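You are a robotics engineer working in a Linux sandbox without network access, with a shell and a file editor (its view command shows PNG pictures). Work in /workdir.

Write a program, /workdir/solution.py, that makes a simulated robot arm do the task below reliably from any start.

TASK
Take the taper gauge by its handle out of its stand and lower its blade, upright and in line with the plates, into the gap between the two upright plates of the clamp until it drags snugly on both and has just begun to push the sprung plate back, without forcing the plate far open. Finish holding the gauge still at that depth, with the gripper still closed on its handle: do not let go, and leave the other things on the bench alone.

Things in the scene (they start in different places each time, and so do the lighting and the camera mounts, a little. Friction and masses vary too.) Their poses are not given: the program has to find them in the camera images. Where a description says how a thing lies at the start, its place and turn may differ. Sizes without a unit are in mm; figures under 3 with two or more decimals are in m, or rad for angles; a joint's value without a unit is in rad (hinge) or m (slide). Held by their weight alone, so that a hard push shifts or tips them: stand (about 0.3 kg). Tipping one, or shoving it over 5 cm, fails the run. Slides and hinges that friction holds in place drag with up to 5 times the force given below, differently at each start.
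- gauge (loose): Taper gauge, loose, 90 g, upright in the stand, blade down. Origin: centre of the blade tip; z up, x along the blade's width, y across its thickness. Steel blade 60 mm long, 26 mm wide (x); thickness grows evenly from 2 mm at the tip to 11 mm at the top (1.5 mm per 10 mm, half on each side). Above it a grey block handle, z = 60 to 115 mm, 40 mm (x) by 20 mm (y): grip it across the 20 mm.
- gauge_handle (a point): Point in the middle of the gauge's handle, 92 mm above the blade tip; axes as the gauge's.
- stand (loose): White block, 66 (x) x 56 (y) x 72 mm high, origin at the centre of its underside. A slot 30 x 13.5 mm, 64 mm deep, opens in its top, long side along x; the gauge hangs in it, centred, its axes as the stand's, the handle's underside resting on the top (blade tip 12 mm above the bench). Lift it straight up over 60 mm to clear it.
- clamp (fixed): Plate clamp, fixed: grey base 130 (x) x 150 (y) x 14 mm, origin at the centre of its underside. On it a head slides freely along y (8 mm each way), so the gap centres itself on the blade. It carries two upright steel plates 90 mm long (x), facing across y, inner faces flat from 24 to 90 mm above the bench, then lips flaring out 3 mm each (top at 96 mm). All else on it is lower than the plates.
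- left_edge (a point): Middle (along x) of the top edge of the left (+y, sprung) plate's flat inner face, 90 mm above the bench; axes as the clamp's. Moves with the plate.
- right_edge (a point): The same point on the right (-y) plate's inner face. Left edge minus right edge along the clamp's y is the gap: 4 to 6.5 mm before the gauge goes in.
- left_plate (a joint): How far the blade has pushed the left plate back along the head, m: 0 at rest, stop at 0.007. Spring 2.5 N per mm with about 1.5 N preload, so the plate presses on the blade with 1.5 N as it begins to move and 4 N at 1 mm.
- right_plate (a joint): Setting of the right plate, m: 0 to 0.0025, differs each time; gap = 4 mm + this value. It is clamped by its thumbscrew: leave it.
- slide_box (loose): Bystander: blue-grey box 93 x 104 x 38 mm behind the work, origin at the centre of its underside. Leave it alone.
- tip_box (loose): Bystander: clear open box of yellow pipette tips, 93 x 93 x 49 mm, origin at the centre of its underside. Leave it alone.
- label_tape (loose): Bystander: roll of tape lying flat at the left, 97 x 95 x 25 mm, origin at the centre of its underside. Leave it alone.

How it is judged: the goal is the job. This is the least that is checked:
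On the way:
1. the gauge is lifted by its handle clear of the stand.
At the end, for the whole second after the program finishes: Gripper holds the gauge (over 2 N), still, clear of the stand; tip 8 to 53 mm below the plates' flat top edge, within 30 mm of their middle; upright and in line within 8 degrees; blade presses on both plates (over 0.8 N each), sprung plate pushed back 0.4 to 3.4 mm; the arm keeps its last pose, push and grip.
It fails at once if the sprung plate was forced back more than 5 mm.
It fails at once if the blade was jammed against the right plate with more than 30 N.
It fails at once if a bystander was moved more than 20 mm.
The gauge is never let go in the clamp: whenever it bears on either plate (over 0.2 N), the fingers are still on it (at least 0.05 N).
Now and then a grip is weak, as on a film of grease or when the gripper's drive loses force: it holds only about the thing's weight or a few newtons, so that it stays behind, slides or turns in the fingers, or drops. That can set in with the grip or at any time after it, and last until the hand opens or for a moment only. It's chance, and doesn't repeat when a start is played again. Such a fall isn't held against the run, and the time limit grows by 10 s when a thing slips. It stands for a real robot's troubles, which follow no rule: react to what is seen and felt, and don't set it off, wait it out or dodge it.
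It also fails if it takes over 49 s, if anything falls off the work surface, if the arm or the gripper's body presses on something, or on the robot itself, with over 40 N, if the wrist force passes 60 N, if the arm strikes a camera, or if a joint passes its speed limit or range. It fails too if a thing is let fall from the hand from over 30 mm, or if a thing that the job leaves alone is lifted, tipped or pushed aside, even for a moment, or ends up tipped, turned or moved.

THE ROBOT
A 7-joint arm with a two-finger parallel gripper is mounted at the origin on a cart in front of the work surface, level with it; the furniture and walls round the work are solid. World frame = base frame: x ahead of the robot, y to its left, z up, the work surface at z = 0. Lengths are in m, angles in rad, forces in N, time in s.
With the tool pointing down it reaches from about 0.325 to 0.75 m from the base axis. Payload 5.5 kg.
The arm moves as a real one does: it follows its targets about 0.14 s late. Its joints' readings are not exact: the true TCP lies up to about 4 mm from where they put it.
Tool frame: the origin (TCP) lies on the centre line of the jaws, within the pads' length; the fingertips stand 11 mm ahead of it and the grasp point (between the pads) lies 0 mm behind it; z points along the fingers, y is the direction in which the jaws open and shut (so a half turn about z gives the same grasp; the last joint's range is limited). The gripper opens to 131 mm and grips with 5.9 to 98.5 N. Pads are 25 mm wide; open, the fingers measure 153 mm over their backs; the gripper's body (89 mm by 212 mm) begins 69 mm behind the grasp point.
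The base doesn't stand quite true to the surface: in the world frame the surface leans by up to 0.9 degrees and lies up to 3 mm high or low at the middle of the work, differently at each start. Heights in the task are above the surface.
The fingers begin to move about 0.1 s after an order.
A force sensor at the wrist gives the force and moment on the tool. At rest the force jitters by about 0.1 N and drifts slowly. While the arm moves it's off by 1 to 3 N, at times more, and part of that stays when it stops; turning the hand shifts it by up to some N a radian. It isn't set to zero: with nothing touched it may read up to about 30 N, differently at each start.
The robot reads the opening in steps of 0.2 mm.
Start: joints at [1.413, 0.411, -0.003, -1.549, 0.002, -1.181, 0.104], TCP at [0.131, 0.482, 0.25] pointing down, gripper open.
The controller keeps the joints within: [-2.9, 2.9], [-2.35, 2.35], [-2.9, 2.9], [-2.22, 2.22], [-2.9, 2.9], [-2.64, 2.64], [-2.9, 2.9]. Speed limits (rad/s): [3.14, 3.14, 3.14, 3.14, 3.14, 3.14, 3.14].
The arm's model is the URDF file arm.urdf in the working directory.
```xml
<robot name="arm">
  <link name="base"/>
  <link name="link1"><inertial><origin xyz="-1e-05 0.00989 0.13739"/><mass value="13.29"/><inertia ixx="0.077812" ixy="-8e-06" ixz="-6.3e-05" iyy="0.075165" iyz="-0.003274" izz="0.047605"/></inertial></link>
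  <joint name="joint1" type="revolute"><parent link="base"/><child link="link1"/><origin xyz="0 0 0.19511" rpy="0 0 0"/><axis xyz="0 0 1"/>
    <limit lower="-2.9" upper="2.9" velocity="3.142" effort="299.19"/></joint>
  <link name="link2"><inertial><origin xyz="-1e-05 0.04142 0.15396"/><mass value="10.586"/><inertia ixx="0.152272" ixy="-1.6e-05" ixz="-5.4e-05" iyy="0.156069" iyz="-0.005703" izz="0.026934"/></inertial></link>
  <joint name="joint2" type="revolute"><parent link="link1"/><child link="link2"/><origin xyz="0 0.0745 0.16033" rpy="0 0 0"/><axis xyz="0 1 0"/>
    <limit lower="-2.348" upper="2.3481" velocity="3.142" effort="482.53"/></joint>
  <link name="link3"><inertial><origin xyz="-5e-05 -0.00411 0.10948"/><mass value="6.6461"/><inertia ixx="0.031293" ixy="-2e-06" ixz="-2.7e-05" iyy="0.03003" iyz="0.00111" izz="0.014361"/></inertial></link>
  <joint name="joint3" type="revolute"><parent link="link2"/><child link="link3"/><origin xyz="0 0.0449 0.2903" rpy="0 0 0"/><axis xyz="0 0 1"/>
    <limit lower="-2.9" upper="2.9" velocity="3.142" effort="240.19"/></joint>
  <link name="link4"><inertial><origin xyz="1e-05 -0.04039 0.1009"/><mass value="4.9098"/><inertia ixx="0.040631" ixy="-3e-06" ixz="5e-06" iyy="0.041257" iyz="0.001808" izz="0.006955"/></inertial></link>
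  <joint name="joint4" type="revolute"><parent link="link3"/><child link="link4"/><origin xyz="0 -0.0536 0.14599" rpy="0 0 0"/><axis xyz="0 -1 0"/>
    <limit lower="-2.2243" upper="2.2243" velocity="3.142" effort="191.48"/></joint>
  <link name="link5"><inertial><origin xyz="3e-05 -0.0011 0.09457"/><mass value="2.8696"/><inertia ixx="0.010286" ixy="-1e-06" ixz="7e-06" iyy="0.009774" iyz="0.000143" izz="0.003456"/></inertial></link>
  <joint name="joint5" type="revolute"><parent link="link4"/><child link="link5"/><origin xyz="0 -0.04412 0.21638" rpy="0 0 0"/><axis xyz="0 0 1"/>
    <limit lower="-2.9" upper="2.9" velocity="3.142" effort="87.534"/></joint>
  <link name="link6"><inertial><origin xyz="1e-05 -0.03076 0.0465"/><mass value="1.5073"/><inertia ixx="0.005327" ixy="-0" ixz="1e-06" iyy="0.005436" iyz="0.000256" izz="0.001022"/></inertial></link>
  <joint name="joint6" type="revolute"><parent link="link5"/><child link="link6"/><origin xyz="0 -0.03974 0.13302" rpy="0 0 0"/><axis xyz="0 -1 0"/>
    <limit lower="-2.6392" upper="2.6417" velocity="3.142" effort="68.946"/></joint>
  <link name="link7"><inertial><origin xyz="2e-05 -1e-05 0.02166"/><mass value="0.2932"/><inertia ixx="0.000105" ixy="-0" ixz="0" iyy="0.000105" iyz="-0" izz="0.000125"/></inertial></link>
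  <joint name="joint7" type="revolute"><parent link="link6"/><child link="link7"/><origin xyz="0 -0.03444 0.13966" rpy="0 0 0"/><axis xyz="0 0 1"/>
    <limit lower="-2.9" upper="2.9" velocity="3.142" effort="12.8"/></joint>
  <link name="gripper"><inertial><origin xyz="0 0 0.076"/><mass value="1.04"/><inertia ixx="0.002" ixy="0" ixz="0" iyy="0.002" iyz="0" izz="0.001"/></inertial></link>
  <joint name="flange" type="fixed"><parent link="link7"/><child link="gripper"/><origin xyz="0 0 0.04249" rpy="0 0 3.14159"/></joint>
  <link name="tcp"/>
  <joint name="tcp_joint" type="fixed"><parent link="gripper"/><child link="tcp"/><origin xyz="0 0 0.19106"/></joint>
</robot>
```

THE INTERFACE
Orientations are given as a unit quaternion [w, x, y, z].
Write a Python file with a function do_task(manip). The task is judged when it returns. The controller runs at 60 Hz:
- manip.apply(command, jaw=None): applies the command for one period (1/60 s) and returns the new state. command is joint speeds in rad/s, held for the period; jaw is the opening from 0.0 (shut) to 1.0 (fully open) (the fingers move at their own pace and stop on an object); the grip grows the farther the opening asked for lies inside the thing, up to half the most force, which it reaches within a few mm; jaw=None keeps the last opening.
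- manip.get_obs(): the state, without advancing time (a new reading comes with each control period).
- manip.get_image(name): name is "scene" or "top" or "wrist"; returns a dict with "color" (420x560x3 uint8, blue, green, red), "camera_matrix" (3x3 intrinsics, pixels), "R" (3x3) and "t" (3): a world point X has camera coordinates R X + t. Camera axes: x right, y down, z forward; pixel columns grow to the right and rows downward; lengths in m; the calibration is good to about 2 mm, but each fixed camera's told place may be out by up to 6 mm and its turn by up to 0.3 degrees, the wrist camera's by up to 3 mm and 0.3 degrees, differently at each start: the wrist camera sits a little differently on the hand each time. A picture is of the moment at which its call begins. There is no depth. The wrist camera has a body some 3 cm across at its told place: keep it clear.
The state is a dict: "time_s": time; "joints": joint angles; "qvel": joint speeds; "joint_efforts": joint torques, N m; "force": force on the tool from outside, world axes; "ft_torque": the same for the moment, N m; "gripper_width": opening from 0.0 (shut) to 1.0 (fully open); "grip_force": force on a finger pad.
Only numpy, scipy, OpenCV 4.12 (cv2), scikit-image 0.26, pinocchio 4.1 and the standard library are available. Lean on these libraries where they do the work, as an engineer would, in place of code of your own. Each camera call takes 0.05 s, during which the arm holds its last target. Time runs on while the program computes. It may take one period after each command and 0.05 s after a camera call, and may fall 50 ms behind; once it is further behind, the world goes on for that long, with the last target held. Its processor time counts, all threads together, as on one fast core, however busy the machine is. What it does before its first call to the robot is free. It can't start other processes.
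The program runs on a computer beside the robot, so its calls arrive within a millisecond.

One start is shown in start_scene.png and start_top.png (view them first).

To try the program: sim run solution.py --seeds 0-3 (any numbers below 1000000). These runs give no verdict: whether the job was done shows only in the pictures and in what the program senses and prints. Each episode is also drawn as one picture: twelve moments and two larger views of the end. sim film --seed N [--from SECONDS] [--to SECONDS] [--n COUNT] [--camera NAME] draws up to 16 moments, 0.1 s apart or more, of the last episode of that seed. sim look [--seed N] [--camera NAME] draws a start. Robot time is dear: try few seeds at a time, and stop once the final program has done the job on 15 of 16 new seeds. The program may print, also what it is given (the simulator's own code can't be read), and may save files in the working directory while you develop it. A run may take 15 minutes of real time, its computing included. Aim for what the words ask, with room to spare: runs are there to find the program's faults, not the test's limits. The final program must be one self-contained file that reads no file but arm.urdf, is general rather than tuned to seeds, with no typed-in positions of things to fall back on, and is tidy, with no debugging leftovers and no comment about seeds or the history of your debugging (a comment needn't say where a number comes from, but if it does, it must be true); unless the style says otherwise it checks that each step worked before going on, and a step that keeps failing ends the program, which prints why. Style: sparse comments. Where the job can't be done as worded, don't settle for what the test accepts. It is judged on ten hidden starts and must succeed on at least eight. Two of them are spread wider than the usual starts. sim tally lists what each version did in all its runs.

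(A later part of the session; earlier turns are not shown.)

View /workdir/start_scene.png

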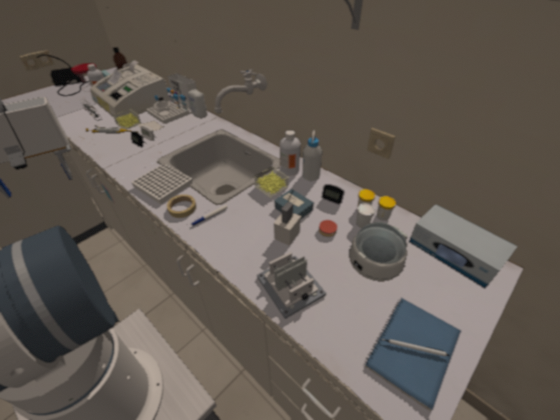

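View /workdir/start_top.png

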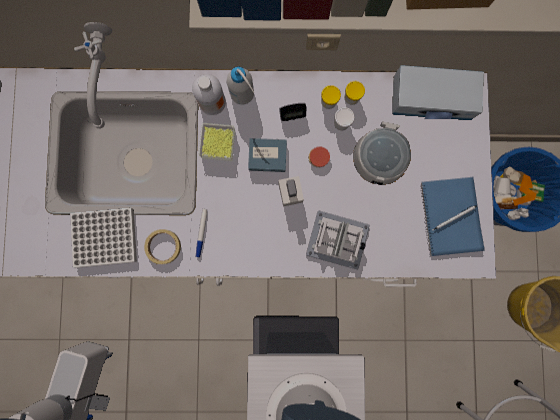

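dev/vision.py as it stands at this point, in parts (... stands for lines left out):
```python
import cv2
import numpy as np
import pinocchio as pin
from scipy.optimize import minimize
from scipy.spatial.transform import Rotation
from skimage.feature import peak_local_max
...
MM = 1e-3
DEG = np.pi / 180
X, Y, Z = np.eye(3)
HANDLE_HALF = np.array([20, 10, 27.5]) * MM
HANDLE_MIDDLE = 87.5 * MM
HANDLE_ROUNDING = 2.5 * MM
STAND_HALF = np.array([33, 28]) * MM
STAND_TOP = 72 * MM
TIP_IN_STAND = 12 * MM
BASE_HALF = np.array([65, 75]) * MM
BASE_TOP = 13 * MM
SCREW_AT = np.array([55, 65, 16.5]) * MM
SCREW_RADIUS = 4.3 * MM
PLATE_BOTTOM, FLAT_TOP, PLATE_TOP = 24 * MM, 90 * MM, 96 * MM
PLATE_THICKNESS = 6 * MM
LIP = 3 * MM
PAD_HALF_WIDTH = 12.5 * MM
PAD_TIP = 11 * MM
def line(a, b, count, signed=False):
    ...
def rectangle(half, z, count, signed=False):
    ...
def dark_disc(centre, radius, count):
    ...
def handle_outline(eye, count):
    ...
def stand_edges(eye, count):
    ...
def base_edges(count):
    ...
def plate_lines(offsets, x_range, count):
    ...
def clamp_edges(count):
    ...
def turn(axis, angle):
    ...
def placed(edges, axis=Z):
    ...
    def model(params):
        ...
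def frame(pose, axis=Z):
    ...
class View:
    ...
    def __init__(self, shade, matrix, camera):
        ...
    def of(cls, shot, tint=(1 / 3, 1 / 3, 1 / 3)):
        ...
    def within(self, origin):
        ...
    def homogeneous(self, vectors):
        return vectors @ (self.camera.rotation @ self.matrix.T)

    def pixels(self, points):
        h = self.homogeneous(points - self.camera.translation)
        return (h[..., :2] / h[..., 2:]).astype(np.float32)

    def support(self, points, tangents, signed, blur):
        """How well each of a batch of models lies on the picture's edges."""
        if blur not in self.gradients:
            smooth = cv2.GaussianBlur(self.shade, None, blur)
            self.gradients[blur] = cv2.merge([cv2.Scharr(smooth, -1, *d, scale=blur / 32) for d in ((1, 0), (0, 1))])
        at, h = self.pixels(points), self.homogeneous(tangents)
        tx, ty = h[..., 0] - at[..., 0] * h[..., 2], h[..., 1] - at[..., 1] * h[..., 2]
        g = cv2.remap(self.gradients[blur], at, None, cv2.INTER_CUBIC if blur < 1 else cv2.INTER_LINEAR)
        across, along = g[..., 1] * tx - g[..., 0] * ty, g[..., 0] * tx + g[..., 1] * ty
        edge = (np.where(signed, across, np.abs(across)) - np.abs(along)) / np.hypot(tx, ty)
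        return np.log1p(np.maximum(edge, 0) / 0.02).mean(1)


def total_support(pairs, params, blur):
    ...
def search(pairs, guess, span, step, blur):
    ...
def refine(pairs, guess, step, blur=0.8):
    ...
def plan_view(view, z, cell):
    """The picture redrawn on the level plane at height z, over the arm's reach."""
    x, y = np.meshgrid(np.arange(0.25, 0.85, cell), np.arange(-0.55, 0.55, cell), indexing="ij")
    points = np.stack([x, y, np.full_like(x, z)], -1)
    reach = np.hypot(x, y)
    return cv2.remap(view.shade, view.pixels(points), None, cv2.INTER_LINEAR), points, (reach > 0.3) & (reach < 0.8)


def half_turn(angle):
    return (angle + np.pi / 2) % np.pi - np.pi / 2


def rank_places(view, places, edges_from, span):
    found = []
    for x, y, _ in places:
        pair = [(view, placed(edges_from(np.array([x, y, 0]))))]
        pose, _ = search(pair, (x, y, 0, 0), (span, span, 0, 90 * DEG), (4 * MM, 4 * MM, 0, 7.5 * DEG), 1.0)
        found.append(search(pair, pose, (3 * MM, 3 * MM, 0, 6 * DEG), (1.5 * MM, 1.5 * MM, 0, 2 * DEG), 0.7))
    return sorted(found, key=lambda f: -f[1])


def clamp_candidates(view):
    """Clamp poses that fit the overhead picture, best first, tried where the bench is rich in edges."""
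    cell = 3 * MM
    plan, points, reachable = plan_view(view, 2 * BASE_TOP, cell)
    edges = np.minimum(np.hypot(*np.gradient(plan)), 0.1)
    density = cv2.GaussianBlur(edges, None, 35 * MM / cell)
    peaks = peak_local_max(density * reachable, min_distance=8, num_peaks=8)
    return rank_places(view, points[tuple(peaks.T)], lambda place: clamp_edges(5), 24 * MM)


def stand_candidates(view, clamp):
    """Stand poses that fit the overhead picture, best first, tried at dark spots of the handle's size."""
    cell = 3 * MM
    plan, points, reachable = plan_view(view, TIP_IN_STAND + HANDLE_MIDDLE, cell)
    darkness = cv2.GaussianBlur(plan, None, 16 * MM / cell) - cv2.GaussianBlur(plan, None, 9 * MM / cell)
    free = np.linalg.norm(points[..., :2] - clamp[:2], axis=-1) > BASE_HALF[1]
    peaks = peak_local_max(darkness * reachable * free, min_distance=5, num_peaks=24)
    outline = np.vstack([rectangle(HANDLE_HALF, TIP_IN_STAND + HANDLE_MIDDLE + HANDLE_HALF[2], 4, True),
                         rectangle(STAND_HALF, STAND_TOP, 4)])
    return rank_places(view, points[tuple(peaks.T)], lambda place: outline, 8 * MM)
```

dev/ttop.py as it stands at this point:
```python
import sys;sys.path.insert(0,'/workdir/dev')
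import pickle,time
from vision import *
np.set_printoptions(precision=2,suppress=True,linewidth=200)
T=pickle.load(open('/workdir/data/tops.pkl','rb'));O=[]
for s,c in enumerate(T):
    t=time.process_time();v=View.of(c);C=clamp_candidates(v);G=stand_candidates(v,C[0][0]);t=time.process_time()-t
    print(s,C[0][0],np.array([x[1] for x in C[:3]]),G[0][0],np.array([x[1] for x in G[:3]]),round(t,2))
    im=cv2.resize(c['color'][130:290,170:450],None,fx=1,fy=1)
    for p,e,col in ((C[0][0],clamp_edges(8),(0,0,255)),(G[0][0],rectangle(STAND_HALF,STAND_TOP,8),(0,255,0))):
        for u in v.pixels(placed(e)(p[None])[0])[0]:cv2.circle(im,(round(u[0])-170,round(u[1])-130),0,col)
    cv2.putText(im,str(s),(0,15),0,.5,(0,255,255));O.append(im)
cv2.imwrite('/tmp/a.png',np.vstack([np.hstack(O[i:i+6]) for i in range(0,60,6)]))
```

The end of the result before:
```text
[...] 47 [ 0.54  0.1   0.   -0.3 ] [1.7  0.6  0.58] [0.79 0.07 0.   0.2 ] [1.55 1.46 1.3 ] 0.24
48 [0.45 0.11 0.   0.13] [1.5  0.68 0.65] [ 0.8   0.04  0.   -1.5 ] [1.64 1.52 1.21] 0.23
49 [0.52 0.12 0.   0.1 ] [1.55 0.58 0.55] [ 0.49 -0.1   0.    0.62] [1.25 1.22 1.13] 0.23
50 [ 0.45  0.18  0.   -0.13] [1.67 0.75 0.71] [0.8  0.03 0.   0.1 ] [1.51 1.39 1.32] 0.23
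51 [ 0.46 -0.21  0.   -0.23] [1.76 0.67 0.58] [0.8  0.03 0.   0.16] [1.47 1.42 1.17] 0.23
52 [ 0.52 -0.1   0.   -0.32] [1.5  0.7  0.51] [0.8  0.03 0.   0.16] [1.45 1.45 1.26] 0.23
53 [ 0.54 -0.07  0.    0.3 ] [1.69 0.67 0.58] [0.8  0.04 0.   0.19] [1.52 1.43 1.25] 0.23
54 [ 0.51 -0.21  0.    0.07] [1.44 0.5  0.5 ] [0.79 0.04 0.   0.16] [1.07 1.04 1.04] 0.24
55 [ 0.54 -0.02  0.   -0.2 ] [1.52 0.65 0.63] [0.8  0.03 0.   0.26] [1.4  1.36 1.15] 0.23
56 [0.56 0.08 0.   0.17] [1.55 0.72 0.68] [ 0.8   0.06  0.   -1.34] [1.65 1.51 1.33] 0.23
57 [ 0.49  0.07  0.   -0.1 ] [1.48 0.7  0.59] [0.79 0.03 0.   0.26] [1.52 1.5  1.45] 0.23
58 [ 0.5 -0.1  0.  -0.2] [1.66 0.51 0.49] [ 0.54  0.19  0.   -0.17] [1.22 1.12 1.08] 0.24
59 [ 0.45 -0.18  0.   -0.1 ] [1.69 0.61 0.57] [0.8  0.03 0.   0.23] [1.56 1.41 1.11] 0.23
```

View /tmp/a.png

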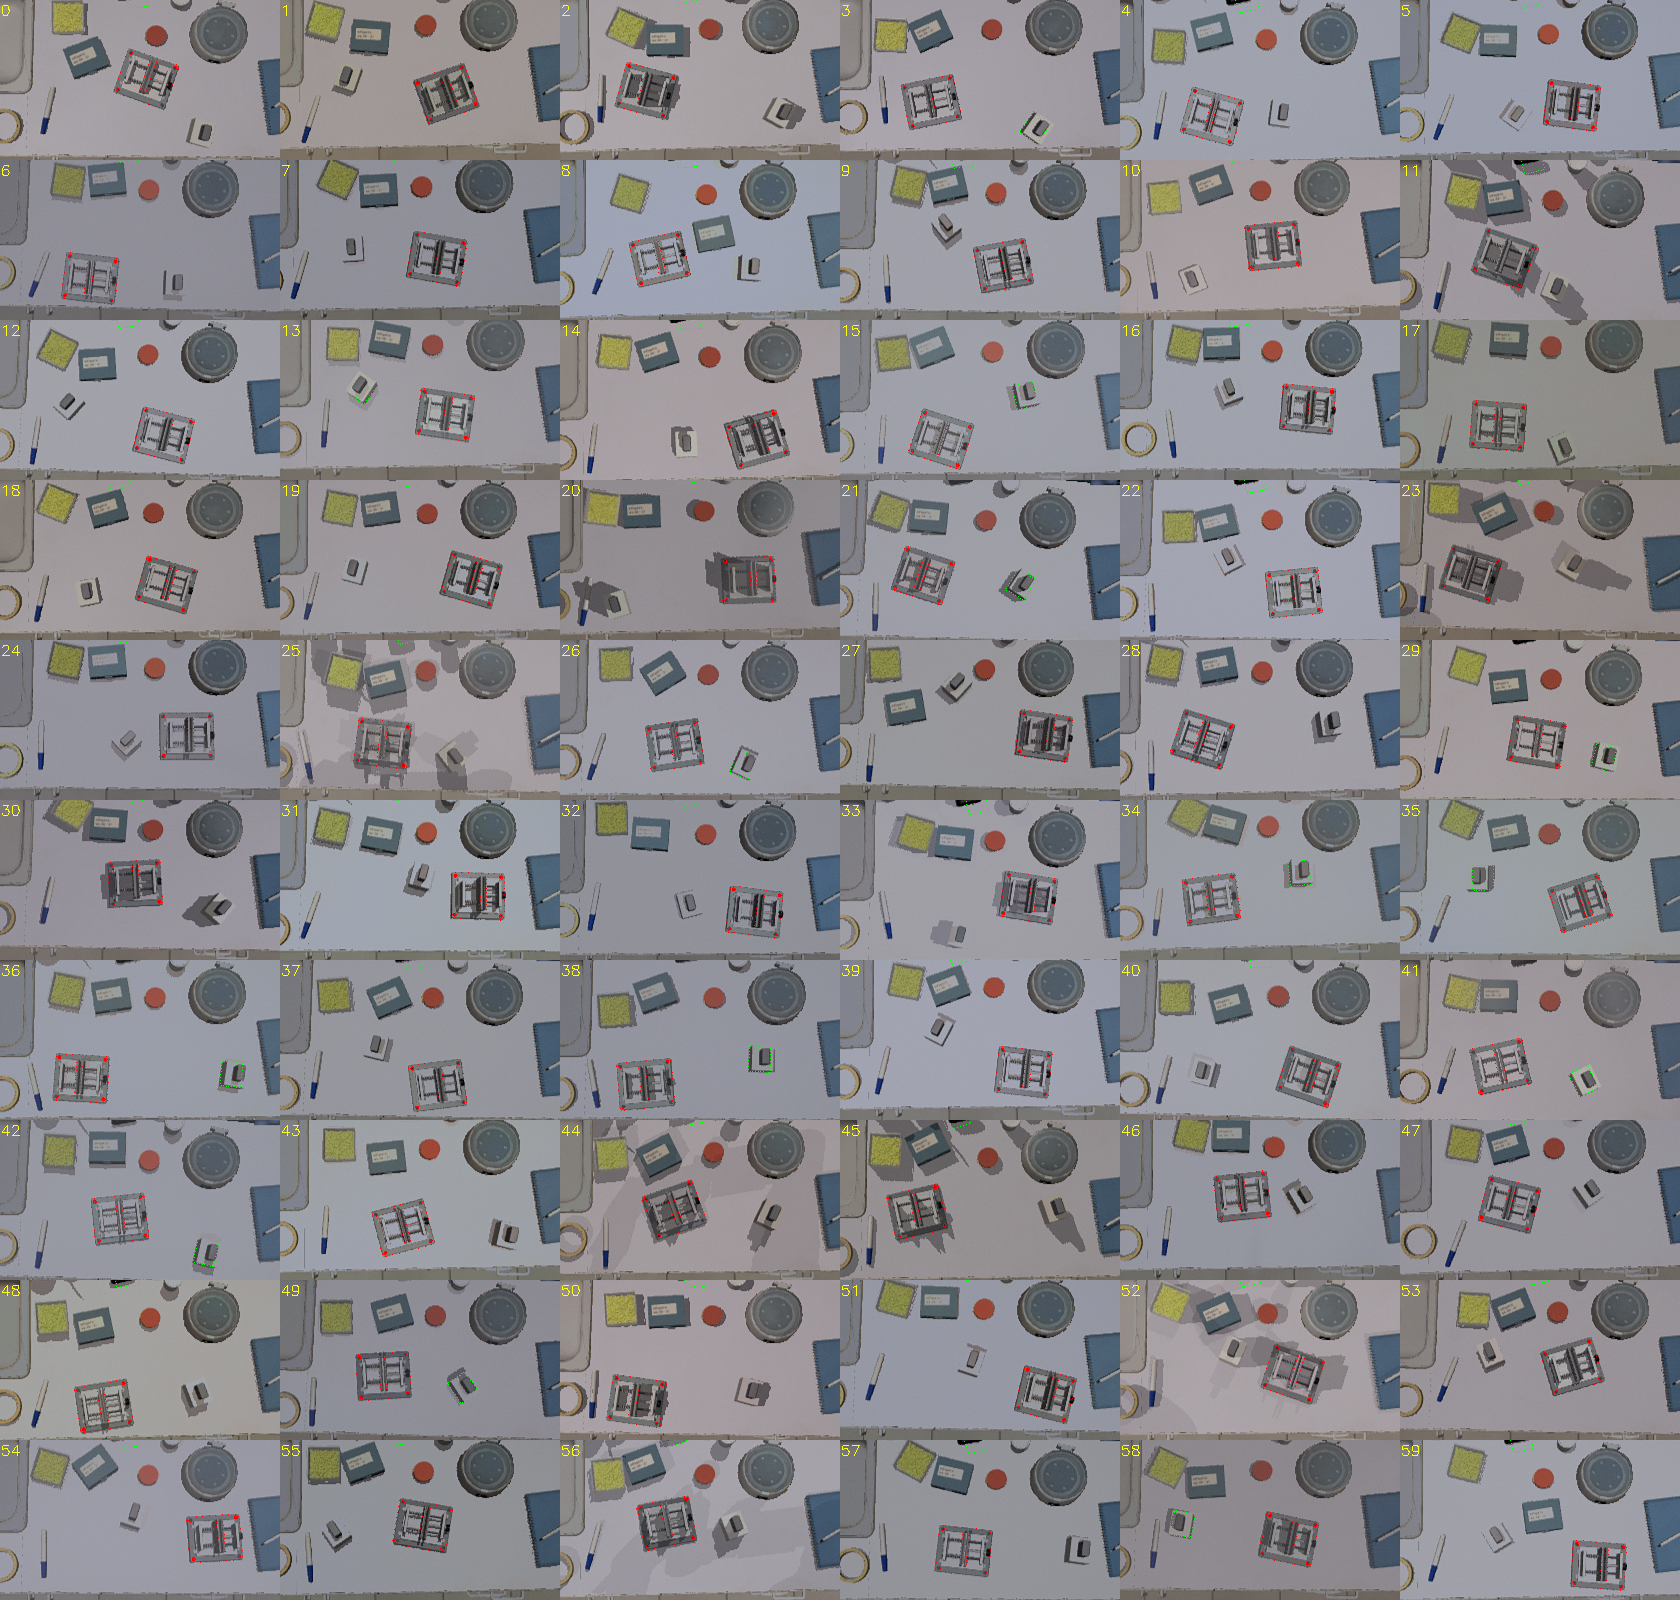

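```bash
cd /workdir; python3 - <<'E'
s=open('dev/vision.py').read()
s=s.replace("reach < 0.8)","reach < 0.77)")
i=s.index("def rank_places");j=s.index("def clamp_candidates")
s=s[:i]+'''def fit_overhead(view, edges, place, span):
    pair = [(view, placed(edges))]
    pose, _ = search(pair, (*place[:2], 0, 0), (span, span, 0, 90 * DEG), (4 * MM, 4 * MM, 0, 7.5 * DEG), 1.0)
    pose, score = search(pair, pose, (3 * MM, 3 * MM, 0, 6 * DEG), (1.5 * MM, 1.5 * MM, 0, 2 * DEG), 0.7)
    return np.r_[pose[:3], half_turn(pose[3])], score


'''+s[j:]
s=s.replace('''    return rank_places(view, points[tuple(peaks.T)], lambda place: clamp_edges(5), 24 * MM)''','''    found = [fit_overhead(view, clamp_edges(5), place, 24 * MM) for place in points[tuple(peaks.T)]]
    return sorted(found, key=lambda f: -f[1])''')
i=s.index("    outline = np.vstack([rectangle(HANDLE_HALF, TIP")
s=s[:i]+'''    top = TIP_IN_STAND + HANDLE_MIDDLE + HANDLE_HALF[2]
    sides = rectangle(HANDLE_HALF, top, 4, True)
    rim = rectangle(STAND_HALF, STAND_TOP, 4)
    handle, surround = rectangle(0.5 * HANDLE_HALF, top, 4), rectangle(0.8 * STAND_HALF, STAND_TOP, 6)
    bench, found = np.median(plan[free & reachable]), []
    for place in points[tuple(peaks.T)]:
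        pose, score = fit_overhead(view, np.vstack([sides, sides, rim]), place, 8 * MM)
        grey, white = (view.shades(placed(face)(pose[None])[0]) for face in (handle, surround))
        weakest_side = min(view.support(*placed(side)(pose[None]), 0.7)[0] for side in np.split(sides, 4))
        too_dark = max(bench - np.percentile(white, 70), 0) + max(bench - np.median(grey) - 1, 0)
        found.append((pose, score + weakest_side / 2 - 2 * too_dark - 2 * grey.std()))
    return sorted(found, key=lambda f: -f[1])
'''
s=s.replace('''    def support(self''','''    def shades(self, points):
        return cv2.remap(self.shade, self.pixels(points), None, cv2.INTER_LINEAR)

    def support(self''')
open('dev/vision.py','w').write(s)
E
python3 dev/ttop.py | cut -d']' -f3-
```

View /tmp/a.png

```text
 [ 0.44  0.26  0.   -0.26] [1.65 1.14 0.87] 0.27
 [0.68 0.15 0.   1.44] [1.09 1.03 1.  ] 0.27
 [ 0.46  0.27  0.   -0.03] [1.52 1.06 1.03] 0.28
 [0.45 0.26 0.   0.03] [1.48 1.14 1.08] 0.29
 [ 0.45  0.27  0.   -0.13] [1.34 1.1  1.07] 0.27
 [ 0.42  0.27  0.   -0.3 ] [1.26 1.   0.9 ] 0.28
 [ 0.73  0.12  0.   -1.44] [1.09 1.08 1.01] 0.29
 [0.52 0.16 0.   0.1 ] [1.88 1.25 1.16] 0.28
 [ 0.44  0.27  0.   -0.29] [1.37 0.89 0.86] 0.27
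 [0.41 0.26 0.   0.17] [1.29 1.1  1.06] 0.27
 [0.45 0.17 0.   0.36] [1.53 1.39 1.11] 0.28
 [ 0.45 -0.03  0.   -0.39] [1.98 1.11 1.01] 0.24
 [ 0.4   0.27  0.   -0.03] [1.44 1.08 0.97] 0.29
 [ 0.44  0.27  0.   -0.03] [1.38 1.13 0.96] 0.27
 [0.45 0.05 0.   0.03] [1.47 1.27 1.15] 0.27
 [ 0.41  0.27  0.   -0.03] [1.25 0.94 0.86] 0.28
 [0.58 0.09 0.   0.36] [1.74 1.1  1.06] 0.27
 [ 0.4   0.26  0.   -0.26] [1.19 1.17 0.98] 0.27
 [ 0.41  0.29  0.   -0.06] [1.53 1.24 1.06] 0.28
 [ 0.42  0.3   0.   -0.17] [1.29 1.15 1.02] 0.27
 [ 0.4   0.3   0.   -0.36] [1.84 1.04 0.99] 0.27
 [0.4  0.26 0.   0.03] [1.42 1.03 0.99] 0.27
 [0.57 0.09 0.   0.5 ] [1.62 1.42 1.02] 0.27
 [ 0.42  0.29  0.   -0.13] [1.4  1.32 0.95] 0.27
 [0.43 0.27 0.   0.07] [1.25 1.1  1.1 ] 0.27
 [ 0.68  0.1   0.   -1.27] [0.98 0.96 0.94] 0.27
 [ 0.42  0.28  0.   -0.43] [1.49 1.06 0.94] 0.27
 [ 0.39  0.27  0.   -0.1 ] [1.64 0.99 0.92] 0.27
 [0.4  0.27 0.   0.07] [1.17 1.15 1.13] 0.26
 [ 0.45  0.27  0.   -0.13] [1.39 1.13 1.  ] 0.28
 [ 0.45  0.26  0.   -0.17] [1.4  1.11 1.02] 0.3
 [ 0.75 -0.07  0.    1.05] [1.43 1.4  1.14] 0.29
 [ 0.45  0.28  0.   -0.1 ] [1.29 1.08 0.97] 0.27
 [ 0.43  0.08  0.   -0.26] [2.15 1.53 1.03] 0.27
 [ 0.42  0.28  0.   -0.17] [1.11 0.95 0.91] 0.27
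 [0.56 0.17 0.   0.06] [1.59 1.41 1.05] 0.27
 [0.4  0.28 0.   0.13] [1.37 1.06 0.93] 0.26
 [ 0.55  0.13  0.   -0.2 ] [1.6  1.38 1.07] 0.26
 [0.42 0.28 0.   0.33] [1.49 1.13 0.88] 0.27
 [ 0.42  0.28  0.   -0.37] [1.27 1.13 1.12] 0.26
 [ 0.41  0.28  0.   -0.1 ] [1.54 1.49 1.08] 0.25
 [ 0.45  0.26  0.   -0.39] [1.66 1.18 1.01] 0.26
 [ 0.41  0.26  0.   -0.19] [1.36 1.08 0.98] 0.26
 [ 0.43  0.26  0.   -0.03] [1.34 1.05 0.98] 0.27
 [ 0.69  0.14  0.   -1.12] [1.06 1.01 0.95] 0.27
 [ 0.54 -0.19  0.    0.37] [0.75 0.71 0.66] 0.26
 [ 0.42  0.27  0.   -0.03] [1.35 1.23 1.  ] 0.27
 [ 0.4   0.26  0.   -0.32] [1.29 1.22 1.03] 0.26
 [ 0.42  0.28  0.   -0.32] [1.28 1.18 1.02] 0.27
 [0.4  0.29 0.   0.1 ] [1.71 1.09 1.04] 0.27
 [0.42 0.28 0.   0.  ] [1.75 1.36 1.32] 0.27
 [ 0.45  0.27  0.   -0.19] [1.35 1.19 1.16] 0.25
 [ 0.58  0.07  0.   -0.46] [2.17 1.41 0.98] 0.27
 [0.57 0.16 0.   0.43] [1.25 1.19 1.12] 0.26
 [ 0.43  0.25  0.   -0.03] [1.4  1.04 0.99] 0.26
 [ 0.74  0.12  0.   -1.27] [1.08 1.05 0.99] 0.27
 [ 0.45  0.29  0.   -0.23] [1.26 1.17 1.11] 0.26
 [ 0.49 -0.23  0.   -0.1 ] [1.42 1.3  1.3 ] 0.26
 [ 0.44  0.26  0.   -0.03] [1.36 1.19 1.02] 0.26
 [ 0.43  0.27  0.   -0.19] [1.28 0.87 0.86] 0.29
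```

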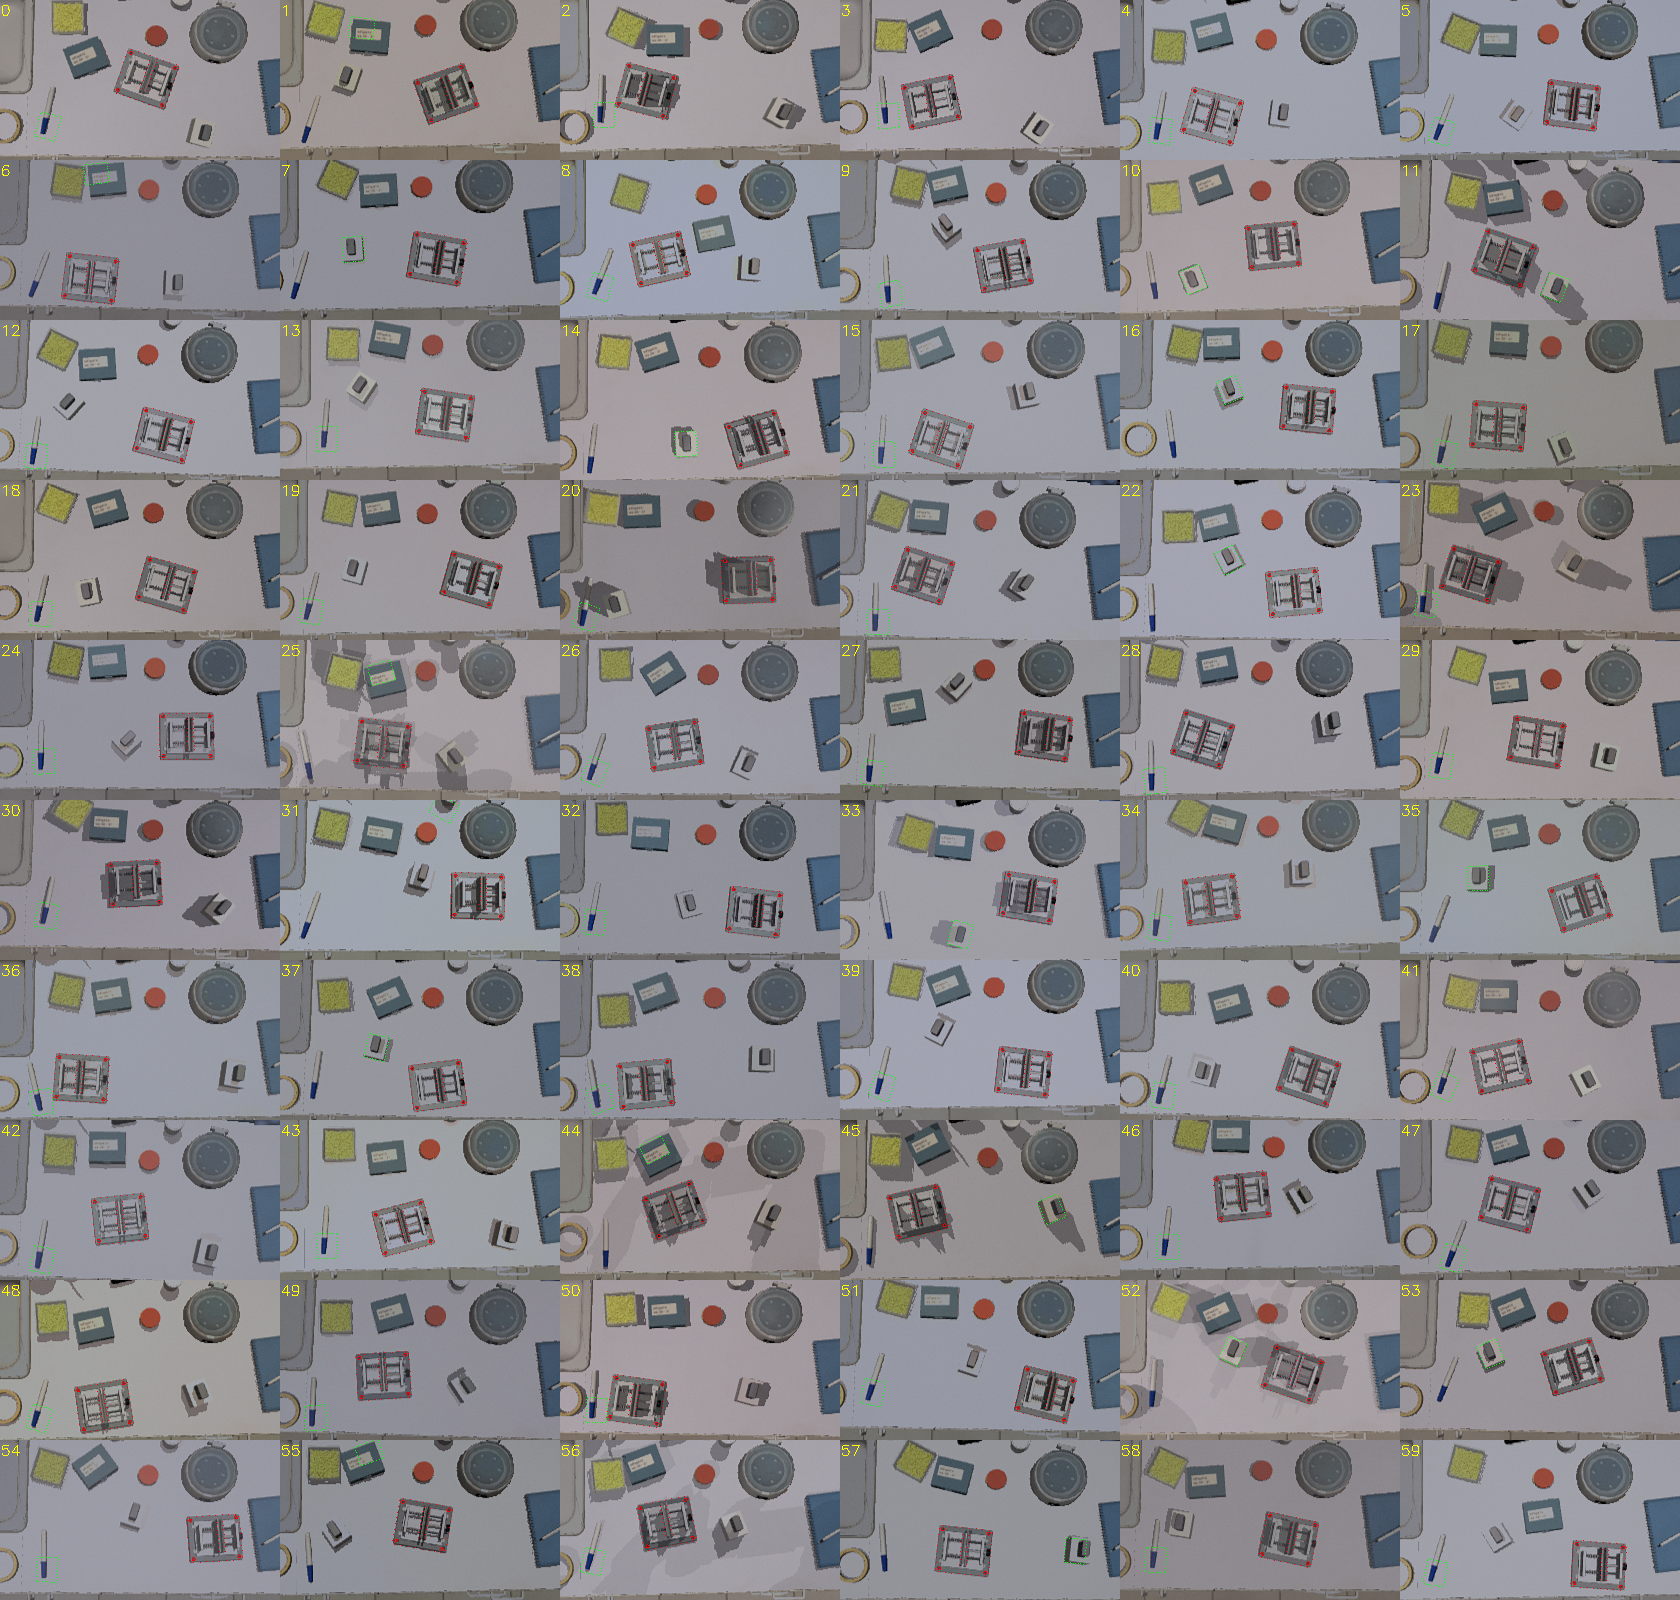

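```bash
cd /workdir; python3 - <<'E'
s=open('dev/vision.py').read()
i=s.index("def stand_candidates")
s=s[:i]+'''def fit_stand(views, pose, step, count=10, blur=0.8):
    pairs = [(view, placed(stand_edges(view.within(frame(pose)).camera.translation, count))) for view in views]
    return refine(pairs, pose, step, blur)


def stand_candidates(view, colour, clamp):
    """Stand poses that fit the overhead picture, best first, tried at dark, colourless spots of the handle's size."""
    cell, top = 3 * MM, TIP_IN_STAND + HANDLE_MIDDLE + HANDLE_HALF[2]
    plan, points, reachable = plan_view(view, top, cell)
    hue = plan_view(colour, top, cell)[0]
    free = reachable & (np.linalg.norm(points[..., :2] - clamp[:2], axis=-1) > BASE_HALF[1])
    bench = np.median(plan[free])
    tinted = cv2.GaussianBlur(np.abs(hue - np.median(hue[free])), None, 6 * MM / cell) > 0.15
    darkness = cv2.GaussianBlur(plan, None, 16 * MM / cell) - cv2.GaussianBlur(plan, None, 9 * MM / cell)
    peaks = peak_local_max(darkness * free, min_distance=5, num_peaks=40)
    peaks = peaks[~tinted[tuple(peaks.T)]][:16]
    sides, rim = rectangle(HANDLE_HALF, top, 4, True), rectangle(STAND_HALF, STAND_TOP, 4)
    handle, surround = rectangle(0.5 * HANDLE_HALF, top, 4), rectangle(0.8 * STAND_HALF, STAND_TOP, 6)
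    found = []
    for place in points[tuple(peaks.T)]:
        pose, _ = fit_overhead(view, np.vstack([sides, sides, rim]), place, 8 * MM)
        pose, score = fit_stand([view], pose, (2 * MM, 2 * MM, 0, 4 * DEG), 4, 0.7)
        grey, white = (view.shades(placed(face)(pose[None])[0]) for face in (handle, surround))
        too_dark = max(bench - np.percentile(white, 60), 0) + max(bench - np.median(grey) - 1, 0)
        found.append((pose, score - 2 * too_dark))
    return sorted(found, key=lambda f: -f[1])
'''
open('dev/vision.py','w').write(s)
E
sed -i 's/stand_candidates(v,/stand_candidates(v,View.of(c,(1,0,-1)),/' dev/ttop.py
python3 dev/ttop.py | cut -d']' -f3- | nl -v0
```

View /tmp/a.png

```text
     0	 [ 0.43 -0.15  0.   -0.27] [1.71 0.69 0.63] 0.36
     1	 [ 0.55  0.19  0.   -0.32] [1.67 0.89 0.88] 0.35
     2	 [ 0.45 -0.21  0.   -0.51] [1.84 0.96 0.88] 0.35
     3	 [ 0.41 -0.14  0.   -0.63] [1.99 1.03 0.88] 0.35
     4	 [ 0.49 -0.06  0.   -0.18] [1.74 0.89 0.86] 0.34
     5	 [ 0.68  0.07  0.   -0.04] [1.02 0.95 0.88] 0.35
     6	 [ 0.43 -0.1   0.   -0.03] [1.36 0.65 0.63] 0.33
     7	 [0.52 0.16 0.   0.06] [1.72 0.98 0.7 ] 0.33
     8	 [ 0.54 -0.07  0.   -1.32] [0.81 0.79 0.78] 0.28
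     9	 [0.6  0.11 0.   0.69] [1.66 0.94 0.91] 0.35
    10	 [0.45 0.17 0.   0.36] [1.59 0.9  0.83] 0.34
    11	 [ 0.45 -0.03  0.   -0.4 ] [1.56 0.84 0.77] 0.29
    12	 [ 0.54  0.19  0.   -0.71] [1.81 0.91 0.72] 0.39
    13	 [ 0.57  0.17  0.   -0.63] [1.07 0.86 0.72] 0.35
    14	 [0.45 0.05 0.   0.02] [1.39 0.76 0.71] 0.36
    15	 [ 0.57 -0.11  0.    0.22] [1.14 1.1  0.73] 0.34
    16	 [0.58 0.1  0.   0.39] [1.68 1.03 0.92] 0.34
    17	 [ 0.42 -0.05  0.    0.37] [1.41 0.91 0.84] 0.35
    18	 [0.47 0.16 0.   0.23] [1.39 0.92 0.8 ] 0.33
    19	 [ 0.54  0.18  0.   -0.27] [1.74 0.96 0.74] 0.33
    20	 [0.43 0.22 0.   0.29] [1.6  0.7  0.63] 0.34
    21	 [ 0.76 -0.06  0.    0.59] [0.88 0.86 0.85] 0.32
    22	 [0.58 0.1  0.   0.49] [1.73 0.7  0.69] 0.32
    23	 [ 0.54 -0.11  0.   -0.51] [1.6  0.98 0.85] 0.32
    24	 [ 0.49  0.05  0.   -0.81] [1.19 0.75 0.68] 0.33
    25	 [ 0.45 -0.1   0.    0.64] [1.38 0.74 0.7 ] 0.33
    26	 [ 0.44 -0.12  0.   -0.47] [1.65 0.76 0.66] 0.33
    27	 [ 0.64  0.05  0.   -0.75] [1.89 1.15 0.92] 0.31
    28	 [0.47 0.2  0.   1.25] [1.02 0.81 0.81] 0.32
    29	 [ 0.47 -0.17  0.   -0.08] [1.6  1.06 0.89] 0.34
    30	 [ 0.47 -0.21  0.   -0.7 ] [2.01 0.95 0.93] 0.35
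    31	 [ 0.53 -0.    0.    0.95] [0.93 0.88 0.83] 0.4
    32	 [0.5  0.02 0.   0.27] [1.43 0.7  0.55] 0.35
    33	 [ 0.43  0.08  0.   -0.26] [1.19 0.92 0.81] 0.35
    34	 [ 0.56 -0.1   0.    0.03] [1.18 1.09 0.83] 0.33
    35	 [0.57 0.16 0.   0.04] [0.98 0.95 0.85] 0.33
    36	 [ 0.7   0.13  0.   -1.42] [0.86 0.85 0.84] 0.32
    37	 [ 0.55  0.13  0.   -0.24] [1.66 0.68 0.68] 0.32
    38	 [ 0.52 -0.15  0.   -0.04] [1.96 0.99 0.94] 0.34
    39	 [ 0.57  0.13  0.   -0.49] [1.79 0.92 0.91] 0.33
    40	 [ 0.48  0.18  0.   -0.26] [1.56 0.97 0.77] 0.34
    41	 [ 0.47 -0.12  0.    0.48] [1.85 0.95 0.78] 0.33
    42	 [ 0.44 -0.18  0.   -0.22] [0.88 0.86 0.83] 0.34
    43	 [ 0.45 -0.22  0.   -0.24] [1.09 0.85 0.83] 0.32
    44	 [ 0.51 -0.17  0.   -0.46] [1.88 0.93 0.9 ] 0.31
    45	 [0.54 0.11 0.   0.16] [1.03 1.   0.88] 0.32
    46	 [0.74 0.12 0.   1.54] [1.   0.91 0.9 ] 0.32
    47	 [ 0.57 -0.12  0.    0.59] [1.67 1.18 0.94] 0.34
    48	 [ 0.48 -0.15  0.    0.33] [1.73 0.84 0.83] 0.33
    49	 [ 0.5  -0.11  0.    0.65] [1.43 1.08 0.91] 0.33
    50	 [ 0.48 -0.13  0.   -0.22] [1.68 1.13 0.95] 0.34
    51	 [ 0.54  0.01  0.   -0.3 ] [1.38 0.97 0.88] 0.31
    52	 [ 0.59  0.07  0.   -0.44] [1.72 0.76 0.71] 0.33
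    53	 [0.57 0.16 0.   0.4 ] [1.71 1.05 0.86] 0.36
    54	 [ 0.58  0.02  0.   -0.3 ] [1.44 1.1  0.81] 0.34
    55	 [0.53 0.21 0.   0.54] [1.69 1.18 0.88] 0.33
    56	 [ 0.54 -0.1   0.    0.34] [1.79 1.   0.99] 0.32
    57	 [0.43 0.02 0.   1.46] [0.81 0.79 0.78] 0.33
    58	 [ 0.54  0.2   0.   -0.18] [1.78 0.89 0.75] 0.33
    59	 [0.53 0.1  0.   0.55] [1.03 0.62 0.58] 0.32
```

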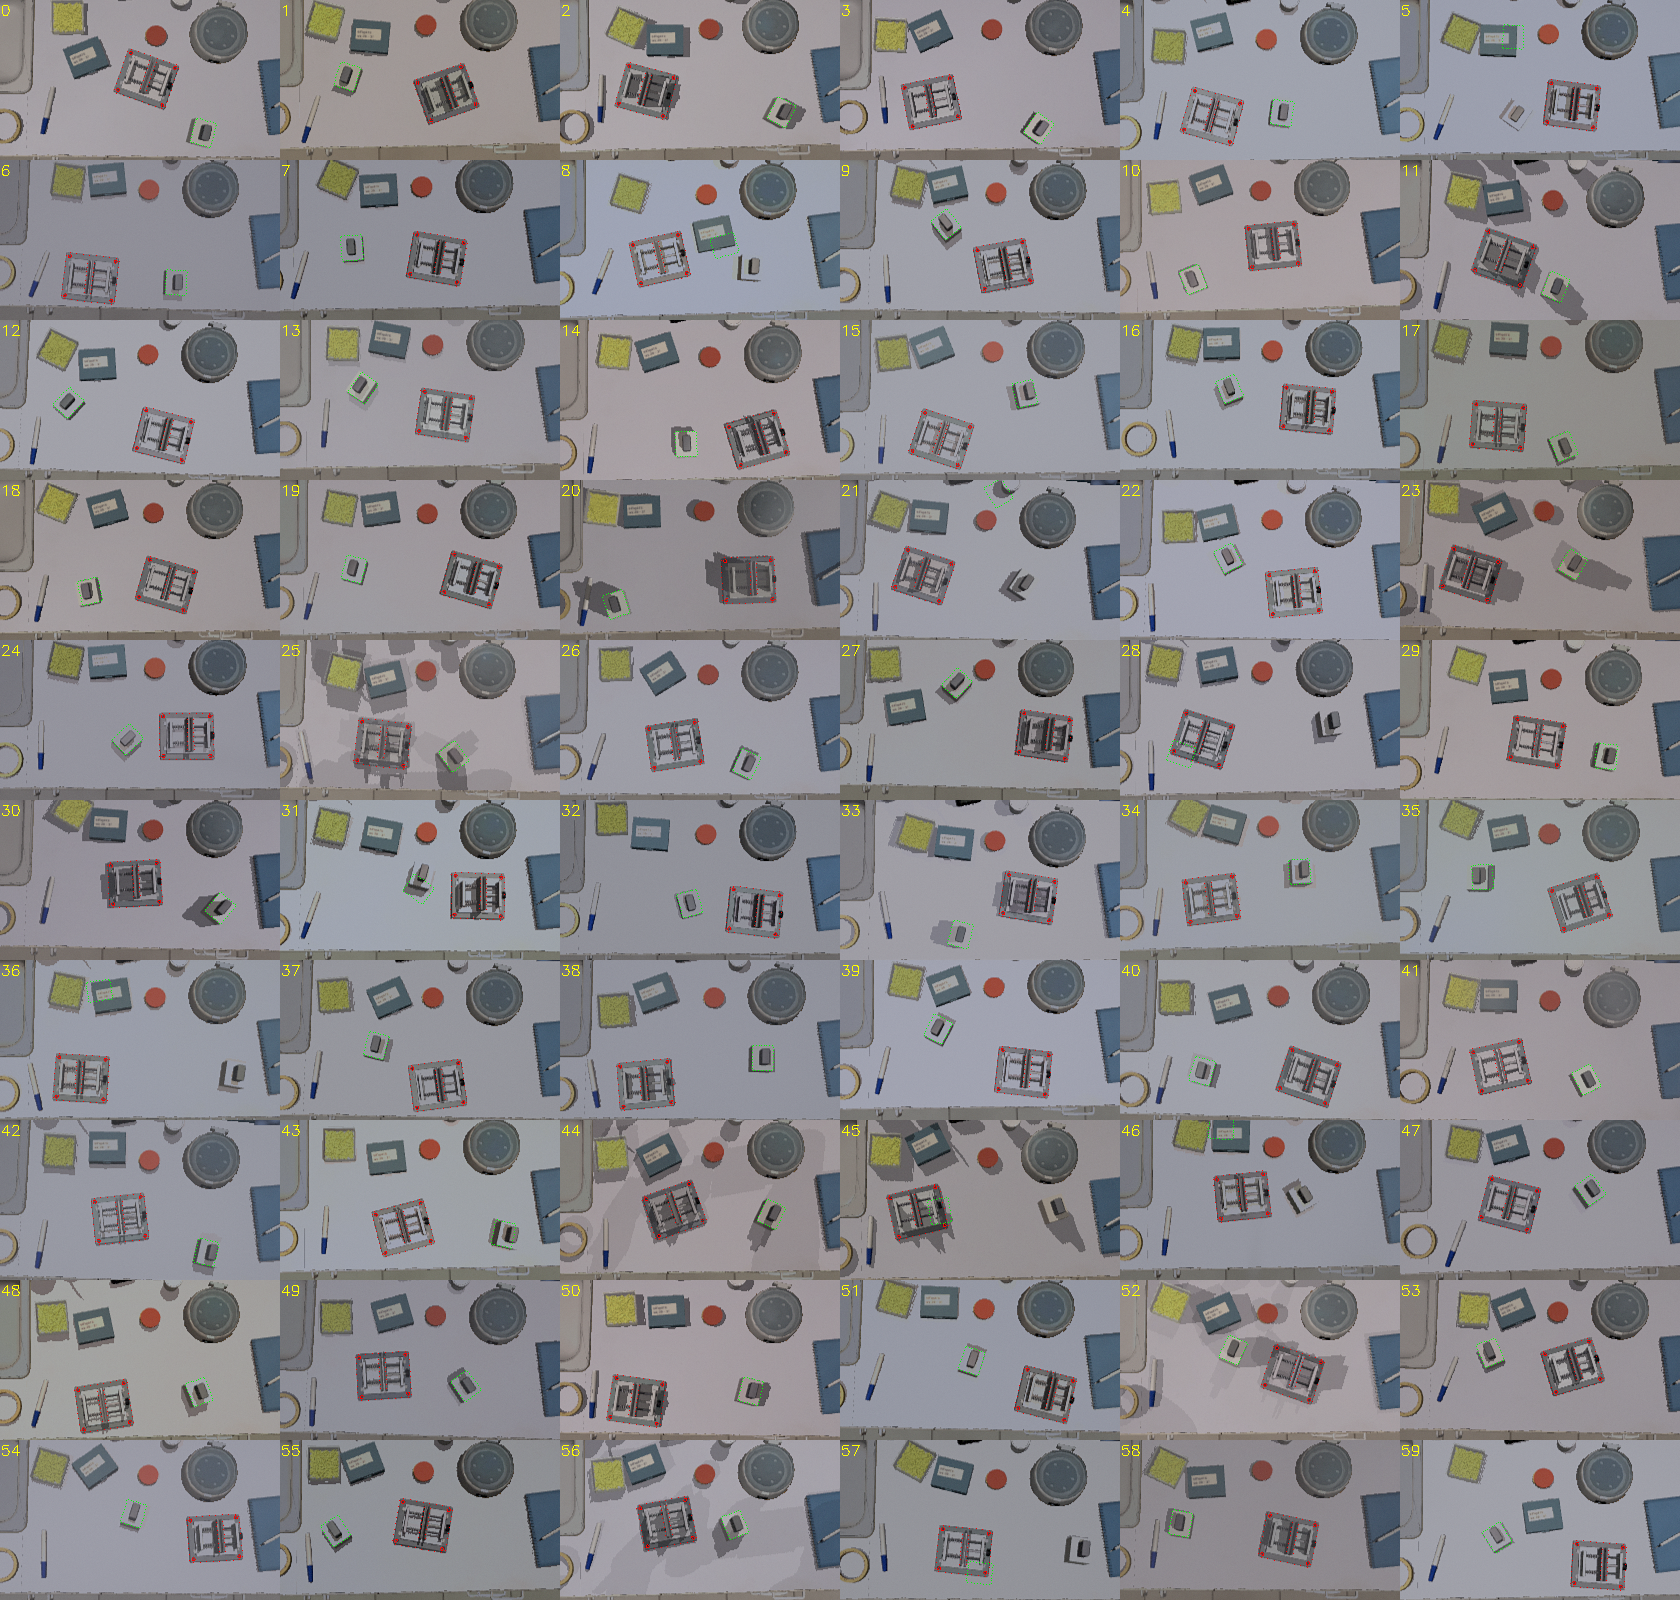

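```bash
cd /workdir; python3 - <<'E'
s=open('dev/vision.py').read()
s=s.replace('''def fit_stand(''','''def search_stand(view, place, yaws, span, step, count, blur):
    """Best stand pose near `place`; the silhouette changes with the turn, so each turn gets a model of its own."""
    found = []
    for yaw in yaws:
        pose = np.r_[place[:3], yaw]
        edges = stand_edges(view.within(frame(pose)).camera.translation, count)
        found.append(search([(view, placed(edges))], pose, (span, span, 0, 0), (step, step, 0, 0), blur))
    return max(found, key=lambda f: f[1])[0]


def fit_stand(''')
s=s.replace("> 0.15\n","> 0.35\n").replace("axis=-1) > BASE_HALF[1])","axis=-1) > 0.1)")
s=s.replace("    sides, rim = rectangle(HANDLE_HALF, top, 4, True), rectangle(STAND_HALF, STAND_TOP, 4)\n","")
s=s.replace("pose, _ = fit_overhead(view, np.vstack([sides, sides, rim]), place, 8 * MM)","pose = search_stand(view, place * (1, 1, 0), np.arange(-90, 90, 15) * DEG, 15 * MM, 3 * MM, 3, 1.0)")
open('dev/vision.py','w').write(s)
E
python3 dev/ttop.py | cut -d']' -f3- | nl -v0
```

```text
     0	 [ 0.43 -0.15  0.   -0.27] [1.71 0.87 0.87] 0.73
     1	 [ 0.55  0.19  0.   -0.31] [1.67 1.08 0.87] 0.86
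     2	 [ 0.45 -0.21  0.   -0.52] [1.84 0.93 0.84] 0.54
     3	 [ 0.41 -0.14  0.   -0.63] [1.99 0.99 0.95] 0.57
     4	 [ 0.49 -0.06  0.   -0.18] [1.74 0.89 0.89] 0.55
     5	 [ 0.46  0.07  0.   -0.69] [1.21 1.02 0.88] 0.51
     6	 [ 0.43 -0.1   0.   -0.03] [1.37 0.92 0.84] 0.54
     7	 [0.52 0.16 0.   0.05] [1.72 0.96 0.95] 0.54
     8	 [ 0.48 -0.14  0.   -0.11] [1.75 0.81 0.8 ] 0.57
     9	 [0.6  0.11 0.   0.69] [1.66 0.95 0.88] 0.53
    10	 [0.45 0.17 0.   0.36] [1.59 0.82 0.81] 0.53
    11	 [ 0.45 -0.03  0.   -0.4 ] [1.56 0.78 0.77] 0.51
    12	 [ 0.54  0.19  0.   -0.71] [1.81 1.07 0.9 ] 0.54
    13	 [ 0.58  0.17  0.   -0.6 ] [1.8  1.   0.84] 0.52
    14	 [0.45 0.05 0.   0.02] [1.39 0.95 0.9 ] 0.54
    15	 [ 0.57 -0.11  0.    0.19] [1.6  0.8  0.79] 0.52
    16	 [0.58 0.1  0.   0.4 ] [1.69 1.03 0.99] 0.56
    17	 [ 0.42 -0.05  0.    0.36] [1.41 1.03 0.91] 0.59
    18	 [0.47 0.16 0.   0.17] [1.62 1.   0.95] 0.53
    19	 [ 0.54  0.18  0.   -0.27] [1.74 1.1  0.96] 0.53
    20	 [0.43 0.22 0.   0.3 ] [1.6  1.12 0.85] 0.56
    21	 [ 0.51 -0.13  0.   -0.58] [1.82 1.01 0.91] 0.63
    22	 [0.58 0.1  0.   0.5 ] [1.73 0.93 0.81] 0.54
    23	 [ 0.54 -0.11  0.   -0.51] [1.6  0.84 0.77] 0.53
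    24	 [0.72 0.07 0.   0.12] [0.93 0.92 0.88] 0.57
    25	 [ 0.45 -0.1   0.    0.63] [1.38 0.83 0.72] 0.53
    26	 [ 0.44 -0.12  0.   -0.47] [1.65 0.86 0.84] 0.54
    27	 [ 0.64  0.05  0.   -0.75] [1.89 1.05 0.93] 0.52
    28	 [ 0.55 -0.2   0.    0.1 ] [1.83 0.95 0.88] 0.53
    29	 [ 0.47 -0.17  0.   -0.25] [1.98 0.97 0.91] 0.55
    30	 [ 0.47 -0.21  0.   -0.7 ] [2.01 0.99 0.97] 0.52
    31	 [ 0.57 -0.01  0.   -0.25] [1.77 1.03 0.94] 0.53
    32	 [0.5  0.02 0.   0.26] [1.44 1.   0.89] 0.51
    33	 [ 0.43  0.08  0.   -0.26] [1.19 1.05 0.86] 0.48
    34	 [ 0.56 -0.11  0.    0.01] [1.66 0.93 0.81] 0.49
    35	 [ 0.57  0.17  0.   -0.01] [1.47 0.85 0.8 ] 0.48
    36	 [ 0.47 -0.24  0.   -0.16] [1.76 0.85 0.85] 0.51
    37	 [ 0.55  0.13  0.   -0.24] [1.66 0.94 0.91] 0.51
    38	 [ 0.52 -0.15  0.   -0.04] [1.96 0.97 0.94] 0.52
    39	 [ 0.57  0.13  0.   -0.49] [1.79 0.93 0.92] 0.51
    40	 [ 0.48  0.18  0.   -0.23] [1.49 0.85 0.84] 0.51
    41	 [ 0.47 -0.12  0.    0.48] [1.85 0.95 0.79] 0.5
    42	 [ 0.44 -0.19  0.   -0.23] [1.52 0.9  0.86] 0.51
    43	 [ 0.45 -0.23  0.   -0.26] [1.76 0.95 0.85] 0.51
    44	 [ 0.51 -0.17  0.   -0.46] [1.88 0.95 0.91] 0.52
    45	 [ 0.55 -0.2   0.    0.28] [1.67 0.79 0.78] 0.52
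    46	 [ 0.55 -0.1   0.    0.55] [1.63 1.   1.  ] 0.52
    47	 [ 0.57 -0.12  0.    0.57] [1.6  1.02 0.96] 0.5
    48	 [ 0.48 -0.15  0.    0.32] [1.76 0.97 0.9 ] 0.5
    49	 [ 0.5  -0.11  0.    0.65] [1.44 0.88 0.84] 0.5
    50	 [ 0.48 -0.13  0.   -0.22] [1.68 1.1  1.  ] 0.53
    51	 [ 0.54  0.01  0.   -0.3 ] [1.38 0.95 0.89] 0.51
    52	 [ 0.59  0.07  0.   -0.45] [1.72 0.87 0.82] 0.52
    53	 [0.57 0.16 0.   0.4 ] [1.7  0.91 0.88] 0.53
    54	 [ 0.58  0.02  0.   -0.29] [1.4 0.8 0.8] 0.51
    55	 [0.53 0.21 0.   0.55] [1.69 0.96 0.93] 0.52
    56	 [ 0.54 -0.1   0.    0.3 ] [1.79 0.95 0.9 ] 0.52
    57	 [ 0.49 -0.25  0.   -0.12] [1.92 1.07 0.99] 0.58
    58	 [ 0.54  0.2   0.   -0.18] [1.78 1.06 0.78] 0.54
    59	 [0.53 0.1  0.   0.57] [1.29 0.79 0.77] 0.53
```

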